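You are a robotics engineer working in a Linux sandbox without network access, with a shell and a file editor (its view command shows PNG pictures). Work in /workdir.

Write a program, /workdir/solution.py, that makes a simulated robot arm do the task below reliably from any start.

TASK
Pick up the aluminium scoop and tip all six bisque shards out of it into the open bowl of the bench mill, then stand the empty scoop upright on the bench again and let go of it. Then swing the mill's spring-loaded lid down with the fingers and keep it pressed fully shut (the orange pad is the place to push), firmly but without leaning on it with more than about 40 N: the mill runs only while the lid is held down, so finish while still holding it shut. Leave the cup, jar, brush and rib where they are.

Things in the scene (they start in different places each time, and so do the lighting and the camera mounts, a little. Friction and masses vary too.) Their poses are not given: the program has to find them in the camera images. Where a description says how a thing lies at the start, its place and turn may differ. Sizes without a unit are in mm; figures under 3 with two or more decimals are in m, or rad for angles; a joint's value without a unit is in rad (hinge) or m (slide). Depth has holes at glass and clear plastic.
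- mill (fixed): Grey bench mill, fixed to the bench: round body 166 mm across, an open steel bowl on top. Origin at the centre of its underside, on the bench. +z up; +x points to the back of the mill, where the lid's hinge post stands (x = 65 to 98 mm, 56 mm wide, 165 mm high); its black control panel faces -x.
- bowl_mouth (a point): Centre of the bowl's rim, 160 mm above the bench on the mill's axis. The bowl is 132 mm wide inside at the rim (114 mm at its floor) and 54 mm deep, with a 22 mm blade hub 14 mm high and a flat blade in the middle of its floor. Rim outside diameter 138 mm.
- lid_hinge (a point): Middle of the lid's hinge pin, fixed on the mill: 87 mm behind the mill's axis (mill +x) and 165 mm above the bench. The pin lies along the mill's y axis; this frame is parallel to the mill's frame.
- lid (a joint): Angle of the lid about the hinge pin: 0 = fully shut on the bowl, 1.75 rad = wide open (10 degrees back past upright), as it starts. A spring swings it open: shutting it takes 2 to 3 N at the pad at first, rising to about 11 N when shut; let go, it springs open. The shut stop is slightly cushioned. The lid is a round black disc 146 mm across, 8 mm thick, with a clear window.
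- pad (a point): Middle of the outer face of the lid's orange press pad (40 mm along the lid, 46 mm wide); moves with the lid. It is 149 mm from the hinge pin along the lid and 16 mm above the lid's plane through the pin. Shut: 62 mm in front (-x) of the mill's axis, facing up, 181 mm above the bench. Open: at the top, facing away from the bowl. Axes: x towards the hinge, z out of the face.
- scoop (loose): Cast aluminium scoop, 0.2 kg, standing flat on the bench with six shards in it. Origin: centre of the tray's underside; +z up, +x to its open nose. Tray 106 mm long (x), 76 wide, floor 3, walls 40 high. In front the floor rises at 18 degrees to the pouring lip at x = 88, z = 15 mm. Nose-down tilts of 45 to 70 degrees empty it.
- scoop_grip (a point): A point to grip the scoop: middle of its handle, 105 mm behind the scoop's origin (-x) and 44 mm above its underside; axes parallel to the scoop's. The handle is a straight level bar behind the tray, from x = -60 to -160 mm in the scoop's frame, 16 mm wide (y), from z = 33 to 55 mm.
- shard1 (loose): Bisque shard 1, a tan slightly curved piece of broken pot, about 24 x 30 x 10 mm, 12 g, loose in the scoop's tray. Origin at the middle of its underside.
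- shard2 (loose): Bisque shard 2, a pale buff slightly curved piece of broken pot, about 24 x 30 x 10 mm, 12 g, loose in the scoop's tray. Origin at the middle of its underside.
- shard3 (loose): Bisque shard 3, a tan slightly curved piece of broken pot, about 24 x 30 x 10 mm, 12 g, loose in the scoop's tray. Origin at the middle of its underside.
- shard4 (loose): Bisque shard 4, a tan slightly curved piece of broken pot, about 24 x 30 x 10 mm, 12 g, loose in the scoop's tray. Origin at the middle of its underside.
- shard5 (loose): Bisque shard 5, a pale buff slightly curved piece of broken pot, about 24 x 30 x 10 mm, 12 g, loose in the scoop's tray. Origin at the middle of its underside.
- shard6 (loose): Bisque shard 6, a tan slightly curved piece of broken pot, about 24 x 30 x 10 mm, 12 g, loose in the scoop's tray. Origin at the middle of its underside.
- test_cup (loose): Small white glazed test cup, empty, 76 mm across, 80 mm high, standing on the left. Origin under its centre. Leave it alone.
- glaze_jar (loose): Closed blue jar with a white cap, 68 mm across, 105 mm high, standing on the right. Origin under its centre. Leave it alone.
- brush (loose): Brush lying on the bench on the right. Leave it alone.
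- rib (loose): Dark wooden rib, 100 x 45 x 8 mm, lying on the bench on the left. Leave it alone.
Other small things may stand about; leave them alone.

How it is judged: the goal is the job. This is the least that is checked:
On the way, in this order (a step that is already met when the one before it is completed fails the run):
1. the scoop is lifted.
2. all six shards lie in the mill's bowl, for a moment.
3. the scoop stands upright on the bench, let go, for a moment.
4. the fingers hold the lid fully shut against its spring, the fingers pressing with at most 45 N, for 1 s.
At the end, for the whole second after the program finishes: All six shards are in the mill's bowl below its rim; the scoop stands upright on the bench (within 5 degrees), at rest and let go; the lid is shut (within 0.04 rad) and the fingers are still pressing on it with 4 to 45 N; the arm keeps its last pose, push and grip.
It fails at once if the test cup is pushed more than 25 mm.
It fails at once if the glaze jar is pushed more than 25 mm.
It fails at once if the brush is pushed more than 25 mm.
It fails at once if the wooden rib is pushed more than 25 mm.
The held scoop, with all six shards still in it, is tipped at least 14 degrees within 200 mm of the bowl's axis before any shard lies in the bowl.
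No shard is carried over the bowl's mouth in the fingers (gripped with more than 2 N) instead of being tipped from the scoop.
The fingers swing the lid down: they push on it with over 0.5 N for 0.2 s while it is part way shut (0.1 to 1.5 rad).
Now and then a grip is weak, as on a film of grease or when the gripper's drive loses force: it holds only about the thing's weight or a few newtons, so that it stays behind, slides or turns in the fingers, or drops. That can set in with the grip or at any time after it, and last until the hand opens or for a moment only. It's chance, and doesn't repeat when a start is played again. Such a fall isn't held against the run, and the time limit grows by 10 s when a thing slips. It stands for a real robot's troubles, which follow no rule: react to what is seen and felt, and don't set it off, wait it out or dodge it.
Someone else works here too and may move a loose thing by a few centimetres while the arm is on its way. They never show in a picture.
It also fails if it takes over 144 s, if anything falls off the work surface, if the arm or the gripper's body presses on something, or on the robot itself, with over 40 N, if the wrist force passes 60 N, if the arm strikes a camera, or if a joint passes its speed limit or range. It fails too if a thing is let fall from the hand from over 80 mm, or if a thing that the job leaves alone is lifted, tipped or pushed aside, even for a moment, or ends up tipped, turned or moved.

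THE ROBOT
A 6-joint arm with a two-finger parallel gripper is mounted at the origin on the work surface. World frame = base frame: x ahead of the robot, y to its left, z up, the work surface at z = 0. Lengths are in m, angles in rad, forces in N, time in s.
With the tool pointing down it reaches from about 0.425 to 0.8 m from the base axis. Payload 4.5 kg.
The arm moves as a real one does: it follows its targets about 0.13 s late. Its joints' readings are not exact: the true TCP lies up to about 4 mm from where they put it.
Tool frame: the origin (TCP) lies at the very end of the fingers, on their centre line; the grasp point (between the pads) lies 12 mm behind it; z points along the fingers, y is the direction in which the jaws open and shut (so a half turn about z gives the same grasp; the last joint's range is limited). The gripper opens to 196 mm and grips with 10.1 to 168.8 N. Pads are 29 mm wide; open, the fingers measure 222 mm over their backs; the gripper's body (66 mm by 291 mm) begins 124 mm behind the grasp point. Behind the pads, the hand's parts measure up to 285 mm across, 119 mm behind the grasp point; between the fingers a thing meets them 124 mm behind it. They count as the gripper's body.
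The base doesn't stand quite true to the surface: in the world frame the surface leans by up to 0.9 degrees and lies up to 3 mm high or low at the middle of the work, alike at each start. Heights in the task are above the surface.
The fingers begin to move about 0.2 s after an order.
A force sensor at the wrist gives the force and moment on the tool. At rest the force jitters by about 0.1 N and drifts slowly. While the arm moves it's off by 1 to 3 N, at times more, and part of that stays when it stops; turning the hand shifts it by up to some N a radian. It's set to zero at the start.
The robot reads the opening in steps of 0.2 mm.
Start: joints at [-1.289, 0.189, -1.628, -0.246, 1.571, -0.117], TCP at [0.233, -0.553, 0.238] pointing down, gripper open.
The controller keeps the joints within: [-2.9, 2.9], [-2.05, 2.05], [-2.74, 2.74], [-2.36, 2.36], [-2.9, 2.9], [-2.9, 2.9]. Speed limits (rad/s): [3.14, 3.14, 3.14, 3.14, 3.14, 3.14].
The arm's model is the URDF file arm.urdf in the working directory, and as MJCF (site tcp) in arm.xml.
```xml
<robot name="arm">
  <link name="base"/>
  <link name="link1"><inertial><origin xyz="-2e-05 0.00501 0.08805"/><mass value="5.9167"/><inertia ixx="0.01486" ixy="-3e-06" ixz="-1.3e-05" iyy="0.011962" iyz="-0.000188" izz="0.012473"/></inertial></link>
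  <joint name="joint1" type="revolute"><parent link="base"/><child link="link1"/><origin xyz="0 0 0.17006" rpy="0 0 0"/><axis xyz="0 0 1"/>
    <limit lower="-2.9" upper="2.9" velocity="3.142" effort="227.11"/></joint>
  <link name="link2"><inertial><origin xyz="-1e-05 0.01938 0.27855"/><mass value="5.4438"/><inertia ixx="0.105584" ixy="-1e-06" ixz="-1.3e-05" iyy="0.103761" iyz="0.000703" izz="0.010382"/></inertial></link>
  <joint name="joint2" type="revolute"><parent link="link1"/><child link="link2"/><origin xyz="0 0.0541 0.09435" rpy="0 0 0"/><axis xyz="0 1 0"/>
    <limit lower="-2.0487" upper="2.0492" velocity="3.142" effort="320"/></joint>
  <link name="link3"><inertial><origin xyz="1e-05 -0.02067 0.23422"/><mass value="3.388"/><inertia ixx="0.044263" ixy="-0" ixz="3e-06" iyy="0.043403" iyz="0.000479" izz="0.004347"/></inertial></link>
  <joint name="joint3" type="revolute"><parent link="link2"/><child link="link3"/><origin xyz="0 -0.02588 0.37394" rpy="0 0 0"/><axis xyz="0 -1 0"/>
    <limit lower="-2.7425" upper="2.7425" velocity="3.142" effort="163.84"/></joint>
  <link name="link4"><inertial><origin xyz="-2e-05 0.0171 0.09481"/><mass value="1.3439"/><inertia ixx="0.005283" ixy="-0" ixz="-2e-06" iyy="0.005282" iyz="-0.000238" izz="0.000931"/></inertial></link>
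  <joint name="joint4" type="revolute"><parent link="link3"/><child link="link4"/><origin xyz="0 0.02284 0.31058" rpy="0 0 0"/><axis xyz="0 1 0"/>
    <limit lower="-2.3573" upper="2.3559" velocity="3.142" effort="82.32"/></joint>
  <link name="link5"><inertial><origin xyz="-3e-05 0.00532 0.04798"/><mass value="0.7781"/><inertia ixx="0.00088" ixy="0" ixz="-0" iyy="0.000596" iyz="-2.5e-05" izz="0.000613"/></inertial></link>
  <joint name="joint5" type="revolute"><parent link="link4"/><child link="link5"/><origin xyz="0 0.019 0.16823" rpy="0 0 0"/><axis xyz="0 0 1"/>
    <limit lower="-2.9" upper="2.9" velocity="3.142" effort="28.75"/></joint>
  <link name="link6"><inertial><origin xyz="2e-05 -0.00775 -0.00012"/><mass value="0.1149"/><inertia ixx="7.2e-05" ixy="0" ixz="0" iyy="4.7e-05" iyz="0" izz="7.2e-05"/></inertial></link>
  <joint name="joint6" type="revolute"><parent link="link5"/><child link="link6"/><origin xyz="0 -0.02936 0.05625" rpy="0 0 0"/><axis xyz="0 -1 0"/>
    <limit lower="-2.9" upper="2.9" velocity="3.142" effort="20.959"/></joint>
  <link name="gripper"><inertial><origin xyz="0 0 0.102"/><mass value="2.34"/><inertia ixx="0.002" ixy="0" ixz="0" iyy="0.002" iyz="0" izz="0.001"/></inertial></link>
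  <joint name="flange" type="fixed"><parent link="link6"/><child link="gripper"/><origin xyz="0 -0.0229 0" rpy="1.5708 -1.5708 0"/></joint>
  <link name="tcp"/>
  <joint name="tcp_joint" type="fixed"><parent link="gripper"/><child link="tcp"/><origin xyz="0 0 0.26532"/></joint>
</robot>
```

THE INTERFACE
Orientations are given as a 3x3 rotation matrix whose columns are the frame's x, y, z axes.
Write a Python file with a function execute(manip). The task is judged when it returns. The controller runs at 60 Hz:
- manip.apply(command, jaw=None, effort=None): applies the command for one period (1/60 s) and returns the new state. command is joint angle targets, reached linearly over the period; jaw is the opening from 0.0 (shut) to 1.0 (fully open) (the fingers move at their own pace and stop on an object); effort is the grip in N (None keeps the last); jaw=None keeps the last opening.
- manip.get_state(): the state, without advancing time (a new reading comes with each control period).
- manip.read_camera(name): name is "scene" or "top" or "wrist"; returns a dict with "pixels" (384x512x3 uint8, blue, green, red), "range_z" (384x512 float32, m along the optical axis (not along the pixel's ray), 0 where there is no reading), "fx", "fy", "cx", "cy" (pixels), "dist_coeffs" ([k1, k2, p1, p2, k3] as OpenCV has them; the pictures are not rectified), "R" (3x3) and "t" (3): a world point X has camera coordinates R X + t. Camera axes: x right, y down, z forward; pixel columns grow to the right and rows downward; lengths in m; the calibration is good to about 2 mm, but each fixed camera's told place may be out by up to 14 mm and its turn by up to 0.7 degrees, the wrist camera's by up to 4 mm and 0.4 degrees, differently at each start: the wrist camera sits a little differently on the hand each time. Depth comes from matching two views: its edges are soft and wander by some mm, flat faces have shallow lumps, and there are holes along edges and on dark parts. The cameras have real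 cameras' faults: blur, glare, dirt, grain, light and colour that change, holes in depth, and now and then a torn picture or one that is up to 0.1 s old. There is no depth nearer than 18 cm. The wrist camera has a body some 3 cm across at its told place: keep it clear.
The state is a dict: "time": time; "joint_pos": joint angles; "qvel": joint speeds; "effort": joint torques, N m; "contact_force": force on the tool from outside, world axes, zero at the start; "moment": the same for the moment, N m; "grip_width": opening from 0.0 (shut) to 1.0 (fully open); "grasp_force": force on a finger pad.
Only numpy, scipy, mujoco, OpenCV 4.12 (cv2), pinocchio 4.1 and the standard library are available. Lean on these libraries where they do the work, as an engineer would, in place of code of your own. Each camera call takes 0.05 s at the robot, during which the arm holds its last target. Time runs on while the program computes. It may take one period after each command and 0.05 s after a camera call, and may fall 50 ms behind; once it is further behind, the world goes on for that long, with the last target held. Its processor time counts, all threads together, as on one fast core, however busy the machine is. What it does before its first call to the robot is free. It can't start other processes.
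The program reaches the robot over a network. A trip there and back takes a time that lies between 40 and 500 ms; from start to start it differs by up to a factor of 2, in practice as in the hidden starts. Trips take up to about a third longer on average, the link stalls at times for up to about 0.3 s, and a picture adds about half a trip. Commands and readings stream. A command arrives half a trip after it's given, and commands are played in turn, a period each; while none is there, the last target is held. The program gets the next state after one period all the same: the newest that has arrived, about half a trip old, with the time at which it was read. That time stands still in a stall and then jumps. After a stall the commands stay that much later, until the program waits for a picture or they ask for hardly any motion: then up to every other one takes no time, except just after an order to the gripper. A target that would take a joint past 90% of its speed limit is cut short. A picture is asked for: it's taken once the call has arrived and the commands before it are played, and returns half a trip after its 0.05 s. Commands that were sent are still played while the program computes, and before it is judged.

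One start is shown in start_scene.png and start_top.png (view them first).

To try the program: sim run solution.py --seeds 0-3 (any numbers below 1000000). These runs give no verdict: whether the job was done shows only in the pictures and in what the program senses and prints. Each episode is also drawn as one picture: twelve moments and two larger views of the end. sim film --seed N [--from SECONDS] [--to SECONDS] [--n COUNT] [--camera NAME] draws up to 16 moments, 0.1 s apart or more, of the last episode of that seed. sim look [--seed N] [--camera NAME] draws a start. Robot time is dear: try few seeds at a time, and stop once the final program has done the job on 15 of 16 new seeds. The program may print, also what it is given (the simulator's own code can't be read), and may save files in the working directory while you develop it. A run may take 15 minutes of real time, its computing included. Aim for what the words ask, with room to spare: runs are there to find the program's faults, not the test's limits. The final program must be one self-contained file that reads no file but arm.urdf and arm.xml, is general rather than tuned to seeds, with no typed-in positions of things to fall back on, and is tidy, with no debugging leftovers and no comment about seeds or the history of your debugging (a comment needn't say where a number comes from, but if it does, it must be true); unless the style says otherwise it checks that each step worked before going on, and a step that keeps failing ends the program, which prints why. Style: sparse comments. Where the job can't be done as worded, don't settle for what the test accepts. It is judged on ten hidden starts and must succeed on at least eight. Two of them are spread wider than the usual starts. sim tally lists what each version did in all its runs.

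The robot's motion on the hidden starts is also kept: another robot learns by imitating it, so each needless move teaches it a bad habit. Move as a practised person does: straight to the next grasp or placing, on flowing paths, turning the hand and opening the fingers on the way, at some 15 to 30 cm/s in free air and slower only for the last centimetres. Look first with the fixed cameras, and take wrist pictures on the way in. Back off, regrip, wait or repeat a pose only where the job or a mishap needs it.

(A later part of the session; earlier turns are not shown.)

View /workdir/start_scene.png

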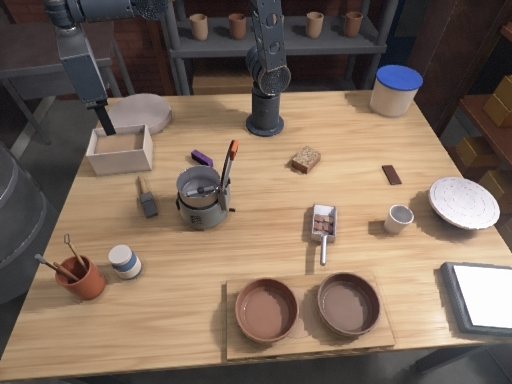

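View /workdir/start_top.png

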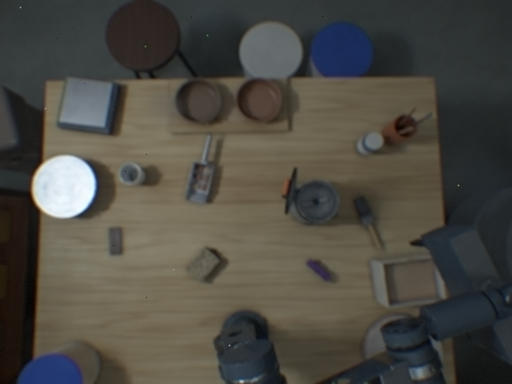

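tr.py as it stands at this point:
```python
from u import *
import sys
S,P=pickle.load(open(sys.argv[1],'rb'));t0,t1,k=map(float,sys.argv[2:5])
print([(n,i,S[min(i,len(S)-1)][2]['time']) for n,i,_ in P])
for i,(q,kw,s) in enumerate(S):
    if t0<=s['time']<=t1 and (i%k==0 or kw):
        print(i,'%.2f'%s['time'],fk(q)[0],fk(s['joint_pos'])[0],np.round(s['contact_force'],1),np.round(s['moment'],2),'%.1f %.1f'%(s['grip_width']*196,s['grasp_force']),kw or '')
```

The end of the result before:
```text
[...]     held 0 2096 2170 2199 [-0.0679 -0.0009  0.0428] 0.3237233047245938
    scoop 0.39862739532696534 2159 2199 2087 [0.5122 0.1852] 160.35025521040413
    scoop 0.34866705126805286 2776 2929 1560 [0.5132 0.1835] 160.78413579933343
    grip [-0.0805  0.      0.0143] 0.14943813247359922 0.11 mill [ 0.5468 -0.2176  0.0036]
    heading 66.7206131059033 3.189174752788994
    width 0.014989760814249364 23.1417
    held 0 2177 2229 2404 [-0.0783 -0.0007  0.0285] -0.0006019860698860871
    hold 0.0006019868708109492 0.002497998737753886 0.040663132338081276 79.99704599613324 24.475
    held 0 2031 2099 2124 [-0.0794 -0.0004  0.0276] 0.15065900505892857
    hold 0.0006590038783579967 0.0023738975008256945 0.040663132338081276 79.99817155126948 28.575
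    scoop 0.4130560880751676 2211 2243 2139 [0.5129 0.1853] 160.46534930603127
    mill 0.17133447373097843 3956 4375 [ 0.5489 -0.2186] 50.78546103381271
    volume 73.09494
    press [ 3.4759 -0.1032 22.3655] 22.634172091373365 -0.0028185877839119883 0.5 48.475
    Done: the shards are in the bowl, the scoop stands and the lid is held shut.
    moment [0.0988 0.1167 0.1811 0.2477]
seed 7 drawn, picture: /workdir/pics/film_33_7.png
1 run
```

```bash
cd /workdir; python3 tr.py d/run_1799224213420088386.pkl 9.3 13.3 6 | cut -c1-130; python3 tr.py d/run_1799224074057329233.pkl 21 29 12 | cut -c1-150; sim film --seed 2 --from 8.5 --to 30 --n 16
```

```bash
cd /workdir; cp $(ls -t pics/part* | head -1) m.png
```

View /workdir/m.png

```text
[('top', 0, 0.5917), ('top', 201, 4.5417), ('wrist', 208, 5.2667), ('wrist', 389, 8.95), ('wrist', 596, 13.1583), ('wrist', 604, 1
412 9.33 [0.5707 0.1393 0.0811] [0.585  0.1579 0.0484] [-0.2  0.1 -3. ] [-0.24 -0.62 -0.  ] 15.0 82.0 {'jaw': None, 'effort': None
413 9.35 [0.5687 0.1368 0.0836] [0.585  0.1578 0.0484] [-0.2  0.2 -2.8] [-0.23 -0.64  0.  ] 15.0 82.0 {'jaw': None, 'effort': None
414 9.37 [0.5666 0.1341 0.086 ] [0.585  0.1578 0.0484] [-0.1  0.1 -2.9] [-0.24 -0.64  0.01] 15.0 82.0 {'jaw': None, 'effort': None
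415 9.38 [0.5645 0.1314 0.0883] [0.585  0.1579 0.0484] [-0.3  0.2 -2.9] [-0.25 -0.62  0.01] 15.0 82.0 {'jaw': None, 'effort': None
416 9.39 [0.5623 0.1287 0.0905] [0.585  0.1579 0.0484] [-0.3  0.2 -2.9] [-0.24 -0.65 -0.  ] 15.0 82.0 {'jaw': None, 'effort': None
417 9.41 [0.56   0.1259 0.0925] [0.585  0.1578 0.0484] [-0.3  0.3 -2.9] [-0.24 -0.64  0.03] 15.0 82.0 {'jaw': None, 'effort': None
418 9.43 [0.5577 0.123  0.0945] [0.585  0.1578 0.0484] [-0.3  0.2 -3.1] [-0.24 -0.66  0.  ] 15.0 82.0 {'jaw': None, 'effort': None
419 9.45 [0.5553 0.1201 0.0964] [0.585  0.1578 0.0485] [-0.3  0.2 -3.1] [-0.25 -0.64  0.  ] 15.0 82.0 {'jaw': None, 'effort': None
420 9.47 [0.553  0.1171 0.0982] [0.585  0.1578 0.0485] [-0.1  0.1 -3.2] [-0.24 -0.66 -0.02] 15.0 82.0 {'jaw': None, 'effort': None
421 9.48 [0.5506 0.1142 0.1   ] [0.5849 0.1578 0.0486] [-0.1  0.1 -3.1] [-0.24 -0.65 -0.  ] 15.0 82.0 {'jaw': None, 'effort': None
422 9.50 [0.5482 0.1112 0.1017] [0.5848 0.1578 0.0487] [-0.2  0.1 -3.4] [-0.24 -0.68 -0.01] 15.0 82.0 {'jaw': None, 'effort': None
423 9.52 [0.5457 0.1082 0.1033] [0.5847 0.1578 0.0489] [-0.1  0.2 -3.6] [-0.24 -0.71  0.01] 15.0 82.0 {'jaw': None, 'effort': None
424 9.52 [0.5433 0.1052 0.1049] [0.5847 0.1578 0.0489] [-0.1  0.2 -3.6] [-0.24 -0.71  0.01] 15.0 82.0 {'jaw': None, 'effort': None
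425 9.53 [0.5408 0.1022 0.1064] [0.5847 0.1578 0.049 ] [-0.1  0.2 -3.7] [-0.24 -0.71  0.  ] 15.0 82.0 {'jaw': None, 'effort': None
426 9.57 [0.5383 0.0991 0.1079] [0.5842 0.1576 0.0501] [ 0.2  1.4 -4.5] [-0.15 -0.73 -0.02] 15.0 82.0 {'jaw': None, 'effort': None
427 9.58 [0.5358 0.0961 0.1094] [0.5839 0.1574 0.0508] [ 0.3  1.6 -4.9] [-0.15 -0.73 -0.02] 15.0 82.0 {'jaw': None, 'effort': None
428 9.60 [0.5333 0.093  0.1108] [0.5836 0.1572 0.0517] [ 0.   2.  -4.8] [-0.11 -0.74 -0.03] 15.0 82.0 {'jaw': None, 'effort': None
429 9.62 [0.5307 0.09   0.1122] [0.5833 0.1568 0.0529] [ 0.1  1.9 -5.2] [-0.13 -0.76 -0.03] 15.0 82.0 {'jaw': None, 'effort': None
430 9.63 [0.5282 0.0869 0.1136] [0.583  0.1563 0.0544] [ 0.3  1.7 -5.3] [-0.11 -0.77 -0.04] 15.0 82.0 {'jaw': None, 'effort': None
431 9.65 [0.5257 0.0839 0.1149] [0.5826 0.1557 0.0561] [ 0.6  1.8 -4.9] [-0.06 -0.82 -0.05] 15.0 82.0 {'jaw': None, 'effort': None
432 9.66 [0.5231 0.0808 0.1163] [0.5824 0.1553 0.057 ] [ 0.9  2.1 -4.7] [-0.08 -0.84 -0.05] 15.0 82.0 {'jaw': None, 'effort': None
433 9.67 [0.5205 0.0778 0.1176] [0.5821 0.1549 0.058 ] [ 0.9  2.  -4.6] [-0.08 -0.83 -0.04] 15.0 82.0 {'jaw': None, 'effort': None
434 9.68 [0.5179 0.0747 0.1189] [0.5815 0.154  0.0602] [ 1.   2.1 -4.4] [-0.08 -0.84 -0.05] 15.0 82.0 {'jaw': None, 'effort': None
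435 9.72 [0.5153 0.0717 0.1201] [0.5799 0.1516 0.0649] [ 1.4  1.7 -3.9] [-0.06 -0.83 -0.05] 15.0 82.0 {'jaw': None, 'effort': None
436 9.72 [0.5127 0.0686 0.1214] [0.5794 0.151  0.0662] [ 1.2  1.6 -3.7] [-0.03 -0.84 -0.04] 15.0 82.0 {'jaw': None, 'effort': None
437 9.74 [0.5101 0.0656 0.1227] [0.5784 0.1495 0.0687] [ 1.1  1.8 -3.5] [-0.02 -0.82 -0.07] 15.0 82.0 {'jaw': None, 'effort': None
438 9.75 [0.5075 0.0625 0.1239] [0.5778 0.1487 0.07  ] [ 1.4  2.  -3.5] [-0.01 -0.8  -0.06] 15.0 82.0 {'jaw': None, 'effort': None
439 9.76 [0.5049 0.0595 0.1252] [0.5772 0.1479 0.0714] [ 1.4  1.9 -3.4] [-0.03 -0.81 -0.06] 15.0 82.0 {'jaw': None, 'effort': None
440 9.78 [0.5022 0.0565 0.1264] [0.5758 0.146  0.0739] [ 0.9  1.8 -3.2] [-0.05 -0.79 -0.05] 15.0 82.0 {'jaw': None, 'effort': None
441 9.81 [0.4996 0.0534 0.1277] [0.5728 0.1418 0.0791] [ 0.8  1.  -2.6] [-0.07 -0.76 -0.05] 15.0 82.0 {'jaw': None, 'effort': None
442 9.83 [0.4969 0.0504 0.1289] [0.5702 0.1383 0.0829] [ 0.7  1.4 -2.2] [-0.11 -0.74 -0.04] 15.0 82.0 {'jaw': None, 'effort': None
443 9.84 [0.4943 0.0474 0.1301] [0.5693 0.1371 0.0841] [ 0.9  1.5 -1.8] [-0.11 -0.74 -0.04] 15.0 82.0 {'jaw': None, 'effort': None
444 9.86 [0.4916 0.0444 0.1314] [0.5674 0.1346 0.0865] [ 1.1  1.9 -1.8] [-0.12 -0.73 -0.03] 15.0 82.0 {'jaw': None, 'effort': None
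445 9.88 [0.4889 0.0414 0.1326] [0.5643 0.1307 0.0899] [ 1.3  0.8 -2. ] [-0.15 -0.7  -0.03] 15.0 82.0 {'jaw': None, 'effort': None
446 9.90 [0.4863 0.0385 0.1339] [0.5622 0.1279 0.092 ] [ 0.9  0.3 -1.9] [-0.18 -0.69 -0.03] 15.0 82.0 {'jaw': None, 'effort': None
447 9.92 [0.4836 0.0355 0.1352] [0.5601 0.1251 0.0941] [ 0.8  0.3 -1.9] [-0.16 -0.67 -0.01] 15.0 82.0 {'jaw': None, 'effort': None
448 9.93 [0.4809 0.0325 0.1364] [0.5578 0.1223 0.0961] [ 0.7 -0.4 -2.3] [-0.18 -0.66 -0.03] 15.0 82.0 {'jaw': None, 'effort': None
449 9.95 [0.4782 0.0296 0.1377] [0.5556 0.1195 0.098 ] [ 0.6 -0.  -1.6] [-0.19 -0.67 -0.02] 15.0 82.0 {'jaw': None, 'effort': None
450 9.96 [0.4755 0.0266 0.139 ] [0.5544 0.118  0.099 ] [ 0.4  0.1 -1.6] [-0.19 -0.66 -0.  ] 15.0 82.0 {'jaw': None, 'effort': None
451 9.97 [0.4728 0.0237 0.1403] [0.5521 0.1151 0.1008] [ 0.4  0.4 -2.4] [-0.21 -0.66 -0.01] 15.0 82.0 {'jaw': None, 'effort': None
452 10.00 [0.47   0.0208 0.1416] [0.5485 0.1106 0.1033] [ 0.6  1.  -2.1] [-0.21 -0.65  0.01] 15.0 82.0 {'jaw': None, 'effort': Non
453 10.02 [0.4673 0.0178 0.1429] [0.546  0.1076 0.105 ] [ 0.3  1.5 -2.6] [-0.22 -0.65 -0.01] 15.0 82.0 {'jaw': None, 'effort': Non
454 10.03 [0.4646 0.0149 0.1442] [0.5448 0.1061 0.1058] [-0.1  1.3 -2.5] [-0.24 -0.65 -0.  ] 15.0 82.0 {'jaw': None, 'effort': Non
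455 10.04 [0.4619 0.012  0.1456] [0.5424 0.1031 0.1074] [-0.1  0.7 -2.6] [-0.23 -0.64 -0.02] 15.0 82.0 {'jaw': None, 'effort': Non
456 10.07 [0.4592 0.0091 0.1469] [0.5386 0.0986 0.1097] [-0.  -0.  -3.3] [-0.25 -0.65 -0.02] 15.0 82.0 {'jaw': None, 'effort': Non
457 10.08 [0.4565 0.0061 0.1483] [0.5361 0.0955 0.1111] [-0.   0.4 -3.3] [-0.23 -0.63  0.01] 15.0 82.0 {'jaw': None, 'effort': Non
458 10.09 [0.4538 0.0032 0.1497] [0.5349 0.094  0.1119] [ 0.1  0.2 -2.9] [-0.22 -0.64 -0.01] 15.0 82.0 {'jaw': None, 'effort': Non
459 10.11 [0.4512 0.0003 0.151 ] [0.5323 0.091  0.1133] [ 0.1  0.5 -2.7] [-0.25 -0.63  0.  ] 15.0 82.0 {'jaw': None, 'effort': Non
460 10.13 [ 0.4485 -0.0026  0.1524] [0.5285 0.0864 0.1154] [ 0.4  0.5 -3.1] [-0.23 -0.63  0.  ] 15.0 82.0 {'jaw': None, 'effort': 
461 10.15 [ 0.4458 -0.0056  0.1538] [0.526  0.0833 0.1167] [-0.2 -0.2 -2.9] [-0.26 -0.63  0.01] 15.0 82.0 {'jaw': None, 'effort': 
462 10.17 [ 0.4432 -0.0085  0.1552] [0.5234 0.0803 0.1181] [-0.3  0.  -2.5] [-0.25 -0.63 -0.  ] 15.0 82.0 {'jaw': None, 'effort': 
463 10.18 [ 0.4406 -0.0114  0.1567] [0.5222 0.0787 0.1187] [-0.1  0.  -2.9] [-0.25 -0.61 -0.01] 15.0 82.0 {'jaw': None, 'effort': 
464 10.19 [ 0.438  -0.0144  0.1581] [0.5196 0.0757 0.1201] [-0.4  0.2 -3. ] [-0.26 -0.62 -0.  ] 15.0 82.0 {'jaw': None, 'effort': 
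465 10.22 [ 0.4355 -0.0173  0.1595] [0.5156 0.0711 0.122 ] [-0.6  0.9 -3. ] [-0.25 -0.63  0.01] 15.0 82.0 {'jaw': None, 'effort': 
466 10.23 [ 0.4329 -0.0203  0.161 ] [0.513  0.068  0.1233] [ 0.2  1.  -2.9] [-0.27 -0.63  0.01] 15.0 82.0 {'jaw': None, 'effort': 
467 10.25 [ 0.4305 -0.0233  0.1625] [0.5104 0.065  0.1246] [-0.1  0.6 -2.9] [-0.27 -0.62 -0.  ] 15.0 82.0 {'jaw': None, 'effort': 
468 10.27 [ 0.4281 -0.0263  0.1639] [0.5078 0.0619 0.1258] [ 0.1  0.5 -2.6] [-0.27 -0.63  0.  ] 15.0 82.0 {'jaw': None, 'effort': 
469 10.28 [ 0.4257 -0.0292  0.1654] [0.5052 0.0589 0.1271] [-0.1  0.7 -2.6] [-0.27 -0.63  0.01] 15.0 82.0 {'jaw': None, 'effort': 
470 10.30 [ 0.4234 -0.0322  0.1669] [0.5025 0.0559 0.1283] [-0.2  0.9 -2.8] [-0.27 -0.62 -0.01] 15.0 82.0 {'jaw': None, 'effort': 
471 10.32 [ 0.4212 -0.0352  0.1683] [0.4999 0.0529 0.1296] [-0.4  0.5 -3.4] [-0.27 -0.62  0.02] 15.0 82.0 {'jaw': None, 'effort': 
472 10.33 [ 0.419  -0.0381  0.1698] [0.4972 0.0499 0.1308] [-0.4  0.  -3.5] [-0.29 -0.62  0.  ] 15.0 82.0 {'jaw': None, 'effort': 
473 10.35 [ 0.4169 -0.0411  0.1712] [0.4946 0.0468 0.1321] [-0.7  0.4 -3.8] [-0.29 -0.62  0.  ] 15.0 82.0 {'jaw': None, 'effort': 
474 10.37 [ 0.4149 -0.044   0.1727] [0.4919 0.0438 0.1334] [-1.   0.4 -2.9] [-0.28 -0.61 -0.  ] 15.0 82.0 {'jaw': None, 'effort': 
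475 10.38 [ 0.413  -0.0469  0.1741] [0.4892 0.0408 0.1346] [-0.8 -0.3 -2.3] [-0.28 -0.61  0.02] 15.0 82.0 {'jaw': None, 'effort': 
476 10.40 [ 0.4112 -0.0498  0.1756] [0.4865 0.0379 0.1359] [-0.7 -1.  -1.9] [-0.27 -0.61  0.01] 15.0 82.0 {'jaw': None, 'effort': 
477 10.42 [ 0.4095 -0.0527  0.177 ] [0.4838 0.0349 0.1372] [-0.4 -0.2 -2.1] [-0.28 -0.6  -0.01] 15.0 82.0 {'jaw': None, 'effort': 
478 10.43 [ 0.4078 -0.0556  0.1784] [0.4811 0.0319 0.1385] [ 0.2  0.  -2.5] [-0.27 -0.6   0.02] 15.0 82.0 {'jaw': None, 'effort': 
479 10.44 [ 0.4063 -0.0584  0.1798] [0.4798 0.0304 0.1391] [ 0.1 -0.3 -2.8] [-0.29 -0.58  0.02] 15.0 82.0 {'jaw': None, 'effort': 
480 10.46 [ 0.4048 -0.0613  0.1811] [0.4771 0.0275 0.1404] [ 0.7 -0.  -2.5] [-0.29 -0.59  0.01] 15.0 82.0 {'jaw': None, 'effort': 
481 10.48 [ 0.4034 -0.0641  0.1825] [0.473  0.023  0.1423] [ 0.2 -0.4 -2.3] [-0.2  -0.55  0.  ] 15.0 81.7 {'jaw': None, 'effort': 
482 10.50 [ 0.4021 -0.067   0.1839] [0.4704 0.0201 0.1437] [-0.4 -0.6 -1.2] [-0.21 -0.32  0.03] 15.4 45.4 {'jaw': None, 'effort': 
483 10.52 [ 0.4009 -0.0698  0.1852] [0.4677 0.0172 0.145 ] [-0.7 -0.2 -1.1] [-0.17 -0.29  0.02] 15.7 25.4 {'jaw': None, 'effort': 
484 10.53 [ 0.3998 -0.0726  0.1865] [0.465  0.0142 0.1464] [-0.6 -0.5 -0.3] [-0.15 -0.29  0.01] 15.9 17.5 {'jaw': None, 'effort': 
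485 10.55 [ 0.3987 -0.0754  0.1879] [0.4623 0.0113 0.1478] [-0.8 -0.2  0.2] [-0.12 -0.24  0.01] 15.9 14.5 {'jaw': None, 'effort': 
486 10.57 [ 0.3978 -0.0782  0.1892] [0.4596 0.0083 0.149 ] [ 3.2 -1.1 -7.5] [-1.06 -2.18 -0.02] 15.2 80.7 {'jaw': None, 'effort': 
487 10.58 [ 0.3968 -0.0811  0.1905] [0.4568 0.0053 0.1503] [-1.  -0.1 -1.2] [-0.27 -0.21  0.03] 15.2 80.1 {'jaw': None, 'effort': 
488 10.60 [ 0.396  -0.0839  0.1918] [0.4541 0.0024 0.1517] [-0.9 -0.2 -1.4] [-0.18 -0.24  0.  ] 15.2 80.0 {'jaw': None, 'effort': 
489 10.62 [ 0.3952 -0.0867  0.1931] [ 0.4515 -0.0005  0.1531] [-0.9 -0.2 -1.8] [-0.28 -0.5   0.01] 15.2 80.1 {'jaw': None, 'effort
490 10.63 [ 0.3945 -0.0895  0.1944] [ 0.4488 -0.0035  0.1545] [-1.5  0.2 -2. ] [-0.33 -0.56 -0.  ] 15.2 80.1 {'jaw': None, 'effort
491 10.65 [ 0.3939 -0.0923  0.1957] [ 0.4462 -0.0064  0.1559] [-1.1  1.  -1.6] [-0.29 -0.49  0.02] 15.2 80.1 {'jaw': None, 'effort
492 10.66 [ 0.3933 -0.0952  0.197 ] [ 0.4449 -0.0079  0.1566] [-0.8  0.9 -1.9] [-0.28 -0.48  0.02] 15.2 80.1 {'jaw': None, 'effort
493 10.68 [ 0.3928 -0.098   0.1983] [ 0.4411 -0.0123  0.1587] [-1.6  0.5 -2.1] [-0.31 -0.49  0.01] 15.2 80.1 {'jaw': None, 'effort
494 10.70 [ 0.3924 -0.1008  0.1996] [ 0.4386 -0.0153  0.1602] [-1.8  0.9 -2.6] [-0.32 -0.46  0.01] 15.2 80.1 {'jaw': None, 'effort
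495 10.72 [ 0.392  -0.1037  0.2009] [ 0.4361 -0.0182  0.1616] [-1.8  0.8 -2.3] [-0.31 -0.46  0.02] 15.2 80.1 {'jaw': None, 'effort
496 10.73 [ 0.3917 -0.1066  0.2022] [ 0.4336 -0.0212  0.1631] [-1.1  0.5 -2.6] [-0.32 -0.45  0.02] 15.2 80.1 {'jaw': None, 'effort
497 10.75 [ 0.3915 -0.1094  0.2035] [ 0.4312 -0.0241  0.1645] [-1.2  0.1 -2.8] [-0.33 -0.43  0.02] 15.2 80.1 {'jaw': None, 'effort
498 10.77 [ 0.3913 -0.1123  0.2048] [ 0.4288 -0.0271  0.166 ] [-1.3 -0.2 -2.3] [-0.33 -0.42  0.01] 15.2 80.1 {'jaw': None, 'effort
499 10.78 [ 0.3912 -0.1152  0.206 ] [ 0.4266 -0.0301  0.1674] [-1.2 -0.1 -2.5] [-0.33 -0.4   0.01] 15.2 80.1 {'jaw': None, 'effort
500 10.79 [ 0.3911 -0.1181  0.2073] [ 0.4254 -0.0315  0.1681] [-1.2  0.3 -2.5] [-0.33 -0.39  0.02] 15.2 80.1 {'jaw': None, 'effort
501 10.80 [ 0.3911 -0.121   0.2086] [ 0.4243 -0.033   0.1688] [-1.7  0.2 -2.8] [-0.34 -0.38  0.02] 15.2 80.1 {'jaw': None, 'effort
502 10.82 [ 0.3912 -0.124   0.2099] [ 0.4222 -0.036   0.1703] [-1.5  0.7 -2.3] [-0.35 -0.38  0.03] 15.2 80.1 {'jaw': None, 'effort
503 10.85 [ 0.3914 -0.1269  0.2112] [ 0.4181 -0.0418  0.1732] [-1.5  0.4 -1.9] [-0.35 -0.35  0.01] 15.2 80.1 {'jaw': None, 'effort
504 10.87 [ 0.3916 -0.1299  0.2125] [ 0.4161 -0.0447  0.1746] [-0.9  0.2 -2.3] [-0.34 -0.35  0.02] 15.2 80.1 {'jaw': None, 'effort
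505 10.88 [ 0.3918 -0.1329  0.2138] [ 0.4143 -0.0476  0.176 ] [-1.4  0.5 -2.3] [-0.35 -0.34  0.01] 15.2 80.1 {'jaw': None, 'effort
506 10.89 [ 0.3921 -0.1359  0.2151] [ 0.4134 -0.0491  0.1767] [-1.6  0.4 -2.6] [-0.35 -0.33  0.01] 15.2 80.1 {'jaw': None, 'effort
507 10.91 [ 0.3925 -0.1389  0.2164] [ 0.4117 -0.0519  0.1781] [-1.3  0.5 -2.8] [-0.35 -0.3   0.01] 15.2 80.1 {'jaw': None, 'effort
508 10.93 [ 0.393  -0.142   0.2177] [ 0.4092 -0.0562  0.1802] [-0.7  0.5 -3.2] [-0.34 -0.32  0.02] 15.2 80.1 {'jaw': None, 'effort
509 10.94 [ 0.3935 -0.1451  0.219 ] [ 0.4084 -0.0577  0.1809] [-0.7 -0.3 -3.1] [-0.36 -0.3   0.02] 15.2 80.1 {'jaw': None, 'effort
510 10.95 [ 0.3941 -0.1482  0.2203] [ 0.4077 -0.0591  0.1816] [-0.4 -0.2 -3.6] [-0.34 -0.31  0.  ] 15.2 80.1 {'jaw': None, 'effort
511 10.97 [ 0.3947 -0.1513  0.2216] [ 0.4063 -0.062   0.1829] [-0.2  0.6 -3.5] [-0.35 -0.3   0.01] 15.2 80.1 {'jaw': None, 'effort
512 11.00 [ 0.3954 -0.1545  0.2229] [ 0.4036 -0.0676  0.1856] [ 0.9  0.7 -1.8] [-0.37 -0.36  0.  ] 15.2 80.1 {'jaw': None, 'effort
513 11.02 [ 0.3962 -0.1578  0.2242] [ 0.4023 -0.0704  0.1868] [ 0.1  0.9 -2.1] [-0.35 -0.3   0.01] 15.2 80.1 {'jaw': None, 'effort
514 11.03 [ 0.3971 -0.161   0.2255] [ 0.401  -0.0732  0.188 ] [ 0.1  0.3 -2.4] [-0.36 -0.28  0.01] 15.2 80.1 {'jaw': None, 'effort
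515 11.05 [ 0.398  -0.1643  0.2268] [ 0.3999 -0.0759  0.1892] [-0.9  1.  -2.8] [-0.34 -0.25  0.01] 15.2 80.1 {'jaw': None, 'effort
516 11.07 [ 0.3989 -0.1677  0.2281] [ 0.3987 -0.0787  0.1903] [-0.7  0.9 -3.3] [-0.34 -0.25  0.03] 15.2 80.1 {'jaw': None, 'effort
517 11.08 [ 0.3999 -0.171   0.2294] [ 0.3977 -0.0815  0.1915] [-0.7  0.5 -3.8] [-0.35 -0.23  0.  ] 15.2 80.1 {'jaw': None, 'effort
518 11.10 [ 0.401  -0.1745  0.2307] [ 0.3969 -0.0843  0.1928] [-1.   0.6 -4. ] [-0.36 -0.22  0.02] 15.2 80.1 {'jaw': None, 'effort
519 11.12 [ 0.4022 -0.1779  0.232 ] [ 0.3961 -0.0871  0.194 ] [-1.1  1.2 -3.9] [-0.34 -0.24  0.01] 15.2 80.1 {'jaw': None, 'effort
520 11.12 [ 0.4034 -0.1815  0.2333] [ 0.3957 -0.0885  0.1947] [-1.4  0.7 -3.8] [-0.33 -0.23  0.01] 15.2 80.1 {'jaw': None, 'effort
521 11.14 [ 0.4046 -0.185   0.2345] [ 0.395  -0.0913  0.196 ] [-1.2  0.6 -4. ] [-0.35 -0.23  0.01] 15.2 80.1 {'jaw': None, 'effort
522 11.17 [ 0.4059 -0.1886  0.2358] [ 0.3942 -0.0955  0.1979] [-1.4  0.4 -3. ] [-0.35 -0.23  0.01] 15.2 80.1 {'jaw': None, 'effort
523 11.18 [ 0.4073 -0.1922  0.237 ] [ 0.3937 -0.0984  0.1992] [-1.4  0.6 -2.6] [-0.34 -0.22  0.01] 15.2 80.1 {'jaw': None, 'effort
524 11.20 [ 0.4087 -0.1959  0.2382] [ 0.3933 -0.1012  0.2005] [-1.7  0.4 -2.1] [-0.34 -0.21 -0.  ] 15.2 80.1 {'jaw': None, 'effort
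525 11.22 [ 0.4101 -0.1996  0.2394] [ 0.3929 -0.1041  0.2018] [-2.  -0.2 -2.7] [-0.34 -0.21  0.01] 15.2 80.1 {'jaw': None, 'effort
< truncated lines 116-564 >
... 0.0283] [ 0.5  0.1 -1.2] [-0.03 -0.01  0.01] 30.9 24.9 {'jaw': None, 'effort': None}
1365 27.18 [0.5485 0.137  0.1023] [0.5338 0.1912 0.0312] [ 0.1  0.1 -1.4] [0.01 0.   0.  ] 30.9 24.9 {'jaw': None, 'effort': None}
1366 27.19 [0.5495 0.133  0.1045] [0.5339 0.1912 0.0342] [ 0.1 -0.1 -1.6] [0.04 0.   0.  ] 30.9 24.9 {'jaw': None, 'effort': None}
1367 27.21 [0.5505 0.1291 0.1068] [0.534  0.1911 0.0373] [ 0.6  0.5 -1.5] [ 0.05 -0.   -0.01] 30.9 24.9 {'jaw': None, 'effort': None}
1368 27.23 [0.5516 0.1252 0.1091] [0.5341 0.1909 0.0405] [ 0.5  0.2 -1.8] [0.07 0.02 0.01] 30.9 24.9 {'jaw': None, 'effort': None}
1369 27.24 [0.5526 0.1213 0.1114] [0.5342 0.1907 0.0437] [-0.1  0.9 -1.9] [0.11 0.01 0.01] 30.9 24.9 {'jaw': None, 'effort': None}
1370 27.26 [0.5535 0.1174 0.1136] [0.5344 0.1903 0.047 ] [-0.5  1.6 -0.7] [ 0.14  0.04 -0.  ] 30.9 24.9 {'jaw': None, 'effort': None}
1371 27.27 [0.5545 0.1135 0.1158] [0.5346 0.1898 0.0503] [-0.3  1.7 -1. ] [0.16 0.04 0.  ] 30.9 24.9 {'jaw': None, 'effort': None}
1372 27.29 [0.5555 0.1096 0.1179] [0.5349 0.1891 0.0536] [-0.5  1.7 -0.9] [ 0.18  0.04 -0.01] 30.9 24.9 {'jaw': None, 'effort': None}
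1373 27.30 [0.5565 0.1057 0.1198] [0.535  0.1887 0.0552] [-0.3  2.  -0.2] [ 0.2   0.05 -0.01] 30.9 24.9 {'jaw': None, 'effort': None}
1374 27.32 [0.5575 0.1017 0.1215] [0.5353 0.1877 0.0585] [-0.2  2.4 -0.2] [ 0.21  0.04 -0.  ] 30.9 24.9 {'jaw': None, 'effort': None}
1375 27.34 [0.5585 0.0977 0.1229] [0.5359 0.1858 0.0633] [-1.2  2.4  0.4] [ 0.25  0.06 -0.01] 30.9 24.9 {'jaw': None, 'effort': None}
1376 27.35 [0.5596 0.0938 0.124 ] [0.5362 0.185  0.0649] [-0.9  2.7  0.2] [0.26 0.06 0.01] 30.9 24.9 {'jaw': None, 'effort': None}
1377 27.37 [0.5606 0.0897 0.1248] [0.5367 0.1833 0.068 ] [-1.4  3.3  0.5] [ 0.26  0.05 -0.01] 30.9 24.9 {'jaw': None, 'effort': None}
1378 27.38 [0.5616 0.0858 0.1251] [0.537  0.1823 0.0695] [-1.5  2.8  0.3] [ 0.26  0.06 -0.01] 30.9 24.9 {'jaw': None, 'effort': None}
1379 27.39 [0.5626 0.0818 0.125 ] [0.5376 0.1801 0.0724] [-1.1  2.3  0.6] [ 0.24  0.06 -0.  ] 30.9 24.9 {'jaw': None, 'effort': None}
1380 27.42 [0.5636 0.0779 0.1245] [0.5387 0.1764 0.0766] [-1.5  2.4  0.6] [0.24 0.05 0.  ] 30.9 24.9 {'jaw': None, 'effort': None}
1381 27.44 [0.5646 0.074  0.1235] [0.5398 0.1721 0.0805] [-1.   1.8  0.4] [0.19 0.04 0.  ] 30.9 24.9 {'jaw': None, 'effort': None}
1382 27.45 [0.5656 0.0703 0.1221] [0.5402 0.1706 0.0817] [-1.3  1.7  0. ] [0.18 0.03 0.01] 30.9 24.9 {'jaw': None, 'effort': None}
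1383 27.46 [0.5666 0.0667 0.1203] [0.5407 0.169  0.0829] [-0.9  1.4 -0.2] [ 0.18  0.03 -0.  ] 30.9 24.9 {'jaw': None, 'effort': None}
1384 27.48 [0.5674 0.0633 0.1181] [0.5415 0.1656 0.0853] [-0.3  1.2 -0.1] [0.14 0.03 0.  ] 30.9 24.9 {'jaw': None, 'effort': None}
1385 27.50 [0.5683 0.0601 0.1156] [0.5428 0.1604 0.0886] [0.1 1.  0.2] [ 0.1   0.02 -0.  ] 30.9 24.9 {'jaw': None, 'effort': None}
1386 27.51 [0.5691 0.0571 0.1128] [0.5433 0.1586 0.0897] [-0.4  1.   0.5] [ 0.08  0.02 -0.  ] 30.9 24.9 {'jaw': None, 'effort': None}
1387 27.54 [0.5698 0.0543 0.1098] [0.5452 0.1512 0.0941] [-0.2  0.5 -0.3] [0.03 0.01 0.  ] 30.9 24.9 {'jaw': None, 'effort': None}
1388 27.55 [0.5704 0.0518 0.1067] [0.5456 0.1493 0.0951] [-0.6 -0.  -0.3] [ 0.04  0.01 -0.  ] 30.9 24.9 {'jaw': None, 'effort': None}
1389 27.57 [0.571  0.0496 0.1034] [0.5466 0.1455 0.0973] [ 0.1 -0.3 -1.1] [ 0.01  0.01 -0.  ] 30.9 24.9 {'jaw': None, 'effort': None}
1390 27.58 [0.5714 0.0477 0.1   ] [0.5475 0.1416 0.0994] [-0.4 -0.4 -0.9] [0. 0. 0.] 30.9 24.9 {'jaw': None, 'effort': None}
1391 27.60 [0.5718 0.0461 0.0966] [0.5485 0.1378 0.1016] [-0.6 -0.8 -0.7] [ 0.   -0.01 -0.  ] 30.9 24.9 {'jaw': None, 'effort': None}
1392 27.62 [0.5722 0.0448 0.0933] [0.5495 0.1339 0.1038] [-0.6 -0.6 -1. ] [ 0.   -0.    0.01] 30.9 24.9 {'jaw': None, 'effort': None}
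1393 27.62 [0.5724 0.0437 0.0901] [0.55   0.132  0.1049] [ 0.1 -0.4 -0.8] [-0.01  0.   -0.  ] 30.9 24.9 {'jaw': None, 'effort': None}
1394 27.64 [0.5726 0.0428 0.0869] [0.551  0.1281 0.1071] [-0.1 -0.3 -0.6] [ 0.    0.01 -0.01] 30.9 24.9 {'jaw': None, 'effort': None}
1395 27.67 [0.5727 0.0421 0.0839] [0.5525 0.1222 0.1104] [-0.2 -0.4  0.3] [ 0.    0.01 -0.01] 30.9 24.9 {'jaw': None, 'effort': None}
1396 27.68 [0.5728 0.0416 0.0809] [0.5531 0.1203 0.1114] [ 0.2 -0.4  0.2] [-0.01  0.    0.01] 30.9 24.9 {'jaw': None, 'effort': None}
1397 27.69 [0.5729 0.0413 0.0781] [0.5541 0.1164 0.1135] [-0.2 -0.1  0.7] [ 0.   -0.01 -0.  ] 30.9 24.9 {'jaw': None, 'effort': None}
1398 27.72 [0.5729 0.041  0.0755] [0.5557 0.1105 0.1163] [-0.   0.8  1.7] [-0.01  0.   -0.01] 30.9 24.9 {'jaw': None, 'effort': None}
1399 27.74 [0.573  0.0408 0.0729] [0.5574 0.1046 0.1188] [-0.1  1.   2.2] [0.   0.01 0.  ] 30.9 24.9 {'jaw': None, 'effort': None}
1400 27.74 [0.573  0.0407 0.0704] [0.5574 0.1046 0.1188] [-0.1  1.   2.2] [0.   0.01 0.  ] 30.9 24.9 {'jaw': None, 'effort': None}
1401 27.76 [0.573  0.0407 0.0679] [0.5585 0.1007 0.1202] [-0.2  0.5  2.3] [-0.01  0.01 -0.  ] 30.9 24.9 {'jaw': None, 'effort': None}
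1402 27.78 [0.573  0.0406 0.0656] [0.5602 0.0947 0.1218] [ 0.2 -0.7  2.9] [-0.03  0.   -0.01] 30.9 24.9 {'jaw': None, 'effort': None}
1403 27.80 [0.573  0.0406 0.0633] [0.5612 0.0908 0.1224] [ 1.1 -1.1  2.6] [-0.04 -0.05  0.01] 30.9 24.9 {'jaw': None, 'effort': None}
1404 27.82 [0.573  0.0406 0.0612] [0.5623 0.0869 0.1227] [-0.8 -1.6  1.5] [-0.09  0.07  0.01] 30.9 24.9 {'jaw': None, 'effort': None}
1405 27.83 [0.573  0.0406 0.0591] [0.5634 0.083  0.1228] [-0.7 -1.3  3.6] [-0.08 -0.04  0.02] 30.9 24.9 {'jaw': None, 'effort': None}
1406 27.86 [0.5729 0.0406 0.0571] [0.5648 0.0774 0.1221] [-0.6 -0.9  3.4] [-0.12 -0.01  0.01] 30.9 24.9 {'jaw': None, 'effort': None}
1407 27.88 [0.5729 0.0406 0.0553] [0.5658 0.0738 0.1211] [-1.  -1.5  2.1] [-0.11  0.03  0.  ] 30.9 24.9 {'jaw': None, 'effort': None}
1408 27.89 [0.5729 0.0406 0.0536] [0.5669 0.0702 0.1199] [-0.  -1.4  3.4] [-0.14 -0.01 -0.  ] 30.9 24.9 {'jaw': None, 'effort': None}
1409 27.91 [0.5729 0.0406 0.0521] [0.5679 0.0669 0.1183] [ 0.5 -1.2  3.2] [-0.17 -0.06  0.01] 30.9 24.9 {'jaw': None, 'effort': None}
1410 27.93 [0.5729 0.0406 0.0508] [0.5689 0.0637 0.1164] [ 0.5 -1.4  2.3] [-0.21 -0.07 -0.  ] 30.9 24.9 {'jaw': None, 'effort': None}
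1411 27.94 [0.5729 0.0406 0.0497] [0.5697 0.0607 0.1142] [ 0.6 -1.2  2.1] [-0.22 -0.07 -0.01] 30.9 24.9 {'jaw': None, 'effort': None}
1412 27.96 [0.5728 0.0406 0.0487] [0.5705 0.0579 0.1117] [ 1.1 -1.8  1.7] [-0.23 -0.08 -0.01] 30.9 24.9 {'jaw': None, 'effort': None}
1413 27.97 [0.5728 0.0406 0.048 ] [0.5708 0.0566 0.1104] [ 1.4 -1.8  2. ] [-0.23 -0.08  0.01] 30.9 24.9 {'jaw': None, 'effort': None}
1414 27.98 [0.5728 0.0406 0.0474] [0.5714 0.0542 0.1076] [ 1.2 -2.1  1.4] [-0.26 -0.09 -0.01] 30.9 24.9 {'jaw': None, 'effort': None}
1415 28.01 [0.5728 0.0406 0.047 ] [0.572 0.051 0.103] [ 1.2 -2.2  0.7] [-0.25 -0.07  0.  ] 30.9 24.9 {'jaw': None, 'effort': None}
1416 28.02 [0.5728 0.0406 0.0466] [0.5723 0.0492 0.0999] [ 0.5 -2.3  0.3] [-0.25 -0.06 -0.02] 30.9 24.9 {'jaw': None, 'effort': None}
1417 28.04 [0.5728 0.0406 0.0464] [0.5726 0.0476 0.0968] [ 0.4 -3.  -0.2] [-0.23 -0.06  0.02] 30.9 24.9 {'jaw': None, 'effort': None}
1418 28.05 [0.5728 0.0406 0.0463] [0.5727 0.0469 0.0952] [ 0.1 -3.1 -0.6] [-0.22 -0.04 -0.01] 30.9 24.9 {'jaw': None, 'effort': None}
1419 28.07 [0.5728 0.0406 0.0462] [0.5729 0.0451 0.0906] [ 0.1 -1.8 -0. ] [-0.2  -0.03 -0.01] 30.9 24.9 {'jaw': None, 'effort': None}
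1420 28.09 [0.5728 0.0406 0.0461] [0.5731 0.0442 0.0876] [-0.  -1.7 -0.6] [-0.19 -0.02  0.  ] 30.9 24.9 {'jaw': None, 'effort': None}
1421 28.10 [0.5728 0.0406 0.0461] [0.5731 0.0437 0.0861] [ 0.  -1.5 -0.3] [-0.17 -0.03 -0.  ] 30.9 24.9 {'jaw': None, 'effort': None}
1422 28.12 [0.5728 0.0406 0.0461] [0.5732 0.0427 0.0818] [-0.2 -1.4 -0.6] [-0.14 -0.01 -0.  ] 30.9 24.9 {'jaw': None, 'effort': None}
1423 28.14 [0.5728 0.0406 0.0461] [0.5733 0.0422 0.079 ] [-0.1 -1.7 -0.9] [-0.11  0.    0.01] 30.9 24.9 {'jaw': None, 'effort': None}
1424 28.16 [0.5728 0.0406 0.0461] [0.5733 0.0418 0.0763] [-0.5 -1.5 -1.3] [-0.1  -0.02  0.01] 30.9 24.9 {'jaw': 0.2794127849613128, 'effort': None}
1425 28.18 [0.5728 0.0406 0.0461] [0.5733 0.0415 0.0737] [ 0.  -1.  -1.2] [-0.09 -0.03  0.  ] 30.9 24.9 {'jaw': None, 'effort': None}
1426 28.18 [0.5728 0.0406 0.0461] [0.5733 0.0413 0.0725] [-0.3 -1.  -0.6] [-0.08 -0.01 -0.  ] 30.9 24.9 {'jaw': None, 'effort': None}
1427 28.20 [0.5728 0.0406 0.0461] [0.5733 0.0411 0.07  ] [-0.  -0.8 -0.6] [-0.06 -0.01 -0.  ] 30.9 24.9 {'jaw': None, 'effort': None}
1428 28.23 [0.5728 0.0406 0.0461] [0.5733 0.0409 0.0665] [ 0.7 -0.9 -0.5] [-0.04  0.    0.  ] 30.9 24.9 {'jaw': None, 'effort': None}
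1429 28.24 [0.5728 0.0406 0.0461] [0.5733 0.0408 0.0643] [ 0.8 -0.5 -0.9] [-0.05 -0.02 -0.01] 30.9 24.9 {'jaw': None, 'effort': None}
1430 28.26 [0.5728 0.0406 0.0461] [0.5733 0.0407 0.0622] [ 0.5 -0.6 -1.1] [-0.02 -0.02  0.01] 30.9 24.9 {'jaw': None, 'effort': None}
1431 28.27 [0.5728 0.0406 0.0461] [0.5733 0.0406 0.0602] [ 0.1 -0.7 -0.7] [-0.03 -0.    0.01] 30.9 24.9 {'jaw': None, 'effort': None}
1432 28.29 [0.5728 0.0406 0.0461] [0.5732 0.0406 0.0584] [ 0.1 -0.5 -1.2] [-0.02 -0.   -0.01] 30.9 24.9 {'jaw': None, 'effort': None}
1433 28.31 [0.5728 0.0406 0.0461] [0.5732 0.0406 0.0566] [-0.3 -0.3 -1.4] [-0.02  0.   -0.  ] 30.9 24.9 {'jaw': None, 'effort': None}
1434 28.32 [0.5728 0.0406 0.0461] [0.5731 0.0406 0.0551] [-0.3 -0.6 -0.8] [-0.02  0.01 -0.  ] 30.9 24.9 {'jaw': None, 'effort': None}
1435 28.34 [0.5728 0.0406 0.0461] [0.5731 0.0406 0.0537] [ 0.  -0.4 -1. ] [-0.03 -0.01  0.01] 30.9 24.9 {'jaw': None, 'effort': None}
1436 28.36 [0.5728 0.0406 0.0461] [0.573  0.0405 0.0525] [-0.  -0.3 -0.9] [-0.02  0.01  0.01] 30.9 24.9 {'jaw': None, 'effort': None}
1437 28.36 [0.5728 0.0406 0.0461] [0.573  0.0405 0.0525] [-0.  -0.3 -0.9] [-0.02  0.01  0.01] 30.9 24.9 {'jaw': None, 'effort': None}
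1438 28.36 [0.5728 0.0406 0.0461] [0.573  0.0405 0.0525] [-0.  -0.3 -0.9] [-0.02  0.01  0.01] 30.9 24.9 {'jaw': None, 'effort': None}
1439 28.36 [0.5728 0.0406 0.0461] [0.573  0.0405 0.0525] [-0.  -0.3 -0.9] [-0.02  0.01  0.01] 30.9 24.9 {'jaw': None, 'effort': None}
1440 28.36 [0.5728 0.0406 0.0461] [0.573  0.0405 0.0525] [-0.  -0.3 -0.9] [-0.02  0.01  0.01] 30.9 24.9 {'jaw': None, 'effort': None}
1441 28.36 [0.5728 0.0406 0.0461] [0.573  0.0405 0.0525] [-0.  -0.3 -0.9] [-0.02  0.01  0.01] 30.9 24.9 {'jaw': None, 'effort': None}
1442 28.45 [0.5728 0.0406 0.0461] [0.573  0.0405 0.0484] [ 0.1  0.  -1. ] [-0.01  0.    0.01] 30.9 24.9 {'jaw': None, 'effort': None}
1443 28.47 [0.5728 0.0406 0.0461] [0.573  0.0405 0.048 ] [ 0.1 -0.3 -1. ] [-0.02  0.02  0.01] 30.9 24.9 {'jaw': None, 'effort': None}
1444 28.48 [0.5728 0.0406 0.0461] [0.573  0.0405 0.0477] [ 0.2  0.2 -0.5] [-0.01  0.   -0.01] 30.9 24.9 {'jaw': None, 'effort': None}
1445 28.50 [0.5728 0.0406 0.0461] [0.573  0.0405 0.0475] [ 0.2 -0.1 -0.5] [-0.01 -0.01  0.01] 30.9 24.9 {'jaw': None, 'effort': None}
1446 28.52 [0.5728 0.0406 0.0461] [0.5731 0.0405 0.0472] [ 0.1 -0.2 -0.3] [-0.  0.  0.] 30.9 24.9 {'jaw': None, 'effort': None}
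1447 28.53 [0.5728 0.0406 0.0461] [0.5731 0.0405 0.0472] [ 0.1 -0.1 -0.3] [ 0.01 -0.01  0.01] 30.9 24.9 {'jaw': None, 'effort': None}
1448 28.55 [0.5728 0.0406 0.0461] [0.5731 0.0405 0.047 ] [ 0.  -0.2 -0.1] [-0.01 -0.    0.01] 30.9 24.9 {'jaw': None, 'effort': None}
1449 28.57 [0.5728 0.0406 0.0461] [0.5732 0.0405 0.047 ] [ 0.1 -0.3 -0. ] [-0.01  0.    0.  ] 30.9 24.9 {'jaw': None, 'effort': None}
1450 28.59 [0.5728 0.0406 0.0461] [0.5732 0.0405 0.0469] [ 0.1 -0.3 -0.2] [-0.01  0.    0.01] 30.9 24.9 {'jaw': None, 'effort': None}
1451 28.61 [0.5728 0.0406 0.0462] [0.5732 0.0405 0.0469] [ 0.2 -0.1 -0.1] [-0.01  0.02 -0.01] 30.9 24.9 {'jaw': None, 'effort': None}
1452 28.62 [0.5728 0.0406 0.0463] [0.5732 0.0405 0.0468] [ 0.2 -0.2 -0.2] [-0.01 -0.    0.01] 30.9 24.9 {'jaw': None, 'effort': None}
1453 28.64 [0.5728 0.0406 0.0465] [0.5732 0.0405 0.0468] [ 0.2 -0.4  0. ] [-0.02  0.03  0.01] 31.1 3.4 {'jaw': None, 'effort': None}
1454 28.65 [0.5728 0.0406 0.0467] [0.5731 0.0405 0.0467] [ 0.2 -0.3  0. ] [-0.01  0.01  0.  ] 31.7 0.0 {'jaw': None, 'effort': None}
1455 28.67 [0.5728 0.0406 0.0471] [0.5731 0.0405 0.0467] [ 0.2 -0.2  0.1] [-0.01  0.01  0.01] 33.5 0.0 {'jaw': None, 'effort': None}
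1456 28.69 [0.5728 0.0406 0.0477] [0.5731 0.0405 0.0467] [ 0.3 -0.2  0.2] [-0.01 -0.    0.02] 37.0 0.0 {'jaw': None, 'effort': None}
1457 28.70 [0.5729 0.0406 0.0484] [0.5731 0.0405 0.0466] [ 0.2 -0.4  0.3] [-0.   -0.01 -0.  ] 38.4 0.0 {'jaw': None, 'effort': None}
1458 28.71 [0.5729 0.0406 0.0494] [0.5731 0.0404 0.0466] [ 0.3 -0.4  0.2] [-0.    0.    0.01] 39.9 0.0 {'jaw': None, 'effort': None}
1459 28.73 [0.5729 0.0406 0.0507] [0.5731 0.0405 0.0466] [ 0.3 -0.2  0.3] [-0.02  0.01 -0.  ] 43.0 0.0 {'jaw': None, 'effort': None}
1460 28.75 [0.5729 0.0406 0.0522] [0.5731 0.0405 0.0466] [ 0.2 -0.2  0.1] [-0.01 -0.    0.  ] 47.6 0.0 {'jaw': None, 'effort': None}
1461 28.76 [0.573  0.0406 0.054 ] [0.5731 0.0405 0.0465] [ 0.2 -0.1  0.1] [0.   0.01 0.  ] 48.7 0.0 {'jaw': None, 'effort': None}
1462 28.77 [0.573  0.0406 0.0561] [0.5731 0.0405 0.0465] [ 0.1 -0.2  0.1] [-0.01  0.02  0.01] 50.5 0.0 {'jaw': None, 'effort': None}
1463 28.80 [0.5731 0.0405 0.0585] [0.573  0.0405 0.0465] [ 0.2 -0.3  0.2] [0.01 0.   0.  ] 52.2 0.0 {'jaw': None, 'effort': None}
1464 28.82 [0.5732 0.0405 0.0612] [0.573  0.0405 0.0464] [ 0.2 -0.3  0.2] [-0.01 -0.01  0.01] 53.3 0.0 {'jaw': None, 'effort': None}
1465 28.84 [0.5732 0.0404 0.0641] [0.573  0.0405 0.0464] [ 0.3 -0.3  0.3] [-0.02  0.02  0.01] 53.8 0.0 {'jaw': None, 'effort': None}
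1466 28.86 [0.5734 0.0403 0.0672] [0.573  0.0405 0.0464] [ 0.2 -0.2  0.2] [-0.    0.02  0.01] 54.0 0.0 {'jaw': None, 'effort': None}
1467 28.88 [0.5735 0.0401 0.0706] [0.573  0.0405 0.0463] [ 0.2 -0.1  0.2] [-0.02  0.01  0.01] 54.2 0.0 {'jaw': None, 'effort': None}
1468 28.88 [0.5737 0.0398 0.0741] [0.573  0.0405 0.0463] [ 0.1 -0.1  0.2] [-0.    0.    0.01] 54.2 0.0 {'jaw': None, 'effort': None}
1469 28.90 [0.5739 0.0394 0.0778] [0.573  0.0405 0.0463] [ 0.1 -0.2  0.3] [-0.01 -0.   -0.01] 54.4 0.0 {'jaw': 0.5612244897959183, 'effort': 25.0}
1470 28.91 [0.5742 0.0388 0.0815] [0.5729 0.0405 0.0463] [ 0.1 -0.1  0.3] [-0.01  0.02  0.02] 54.4 0.0 {'jaw': None, 'effort': None}
1471 28.93 [0.5746 0.0381 0.0854] [0.5729 0.0406 0.0463] [ 0.2 -0.2  0.1] [-0.01 -0.    0.  ] 54.7 0.0 {'jaw': None, 'effort': None}
1472 28.96 [0.5751 0.0372 0.0892] [0.5729 0.0406 0.0462] [ 0.1 -0.2  0.3] [-0.01  0.01  0.  ] 54.7 0.0 {'jaw': None, 'effort': None}
1473 28.98 [0.5757 0.0361 0.093 ] [0.5729 0.0406 0.0462] [ 0.3 -0.2  0.2] [-0.01  0.01  0.  ] 54.7 0.0 {'jaw': None, 'effort': None}
1474 28.98 [0.5763 0.0348 0.0967] [0.5729 0.0406 0.0462] [ 0.2 -0.1  0.3] [-0.01  0.01  0.01] 54.7 0.0 {'jaw': None, 'effort': None}
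1475 29.00 [0.5771 0.0333 0.1002] [0.5729 0.0406 0.0462] [ 0.1 -0.3  0.1] [ 0.    0.01 -0.  ] 54.7 0.0 {'jaw': None, 'effort': None}
picture: /workdir/pics/part_2_2.png
```

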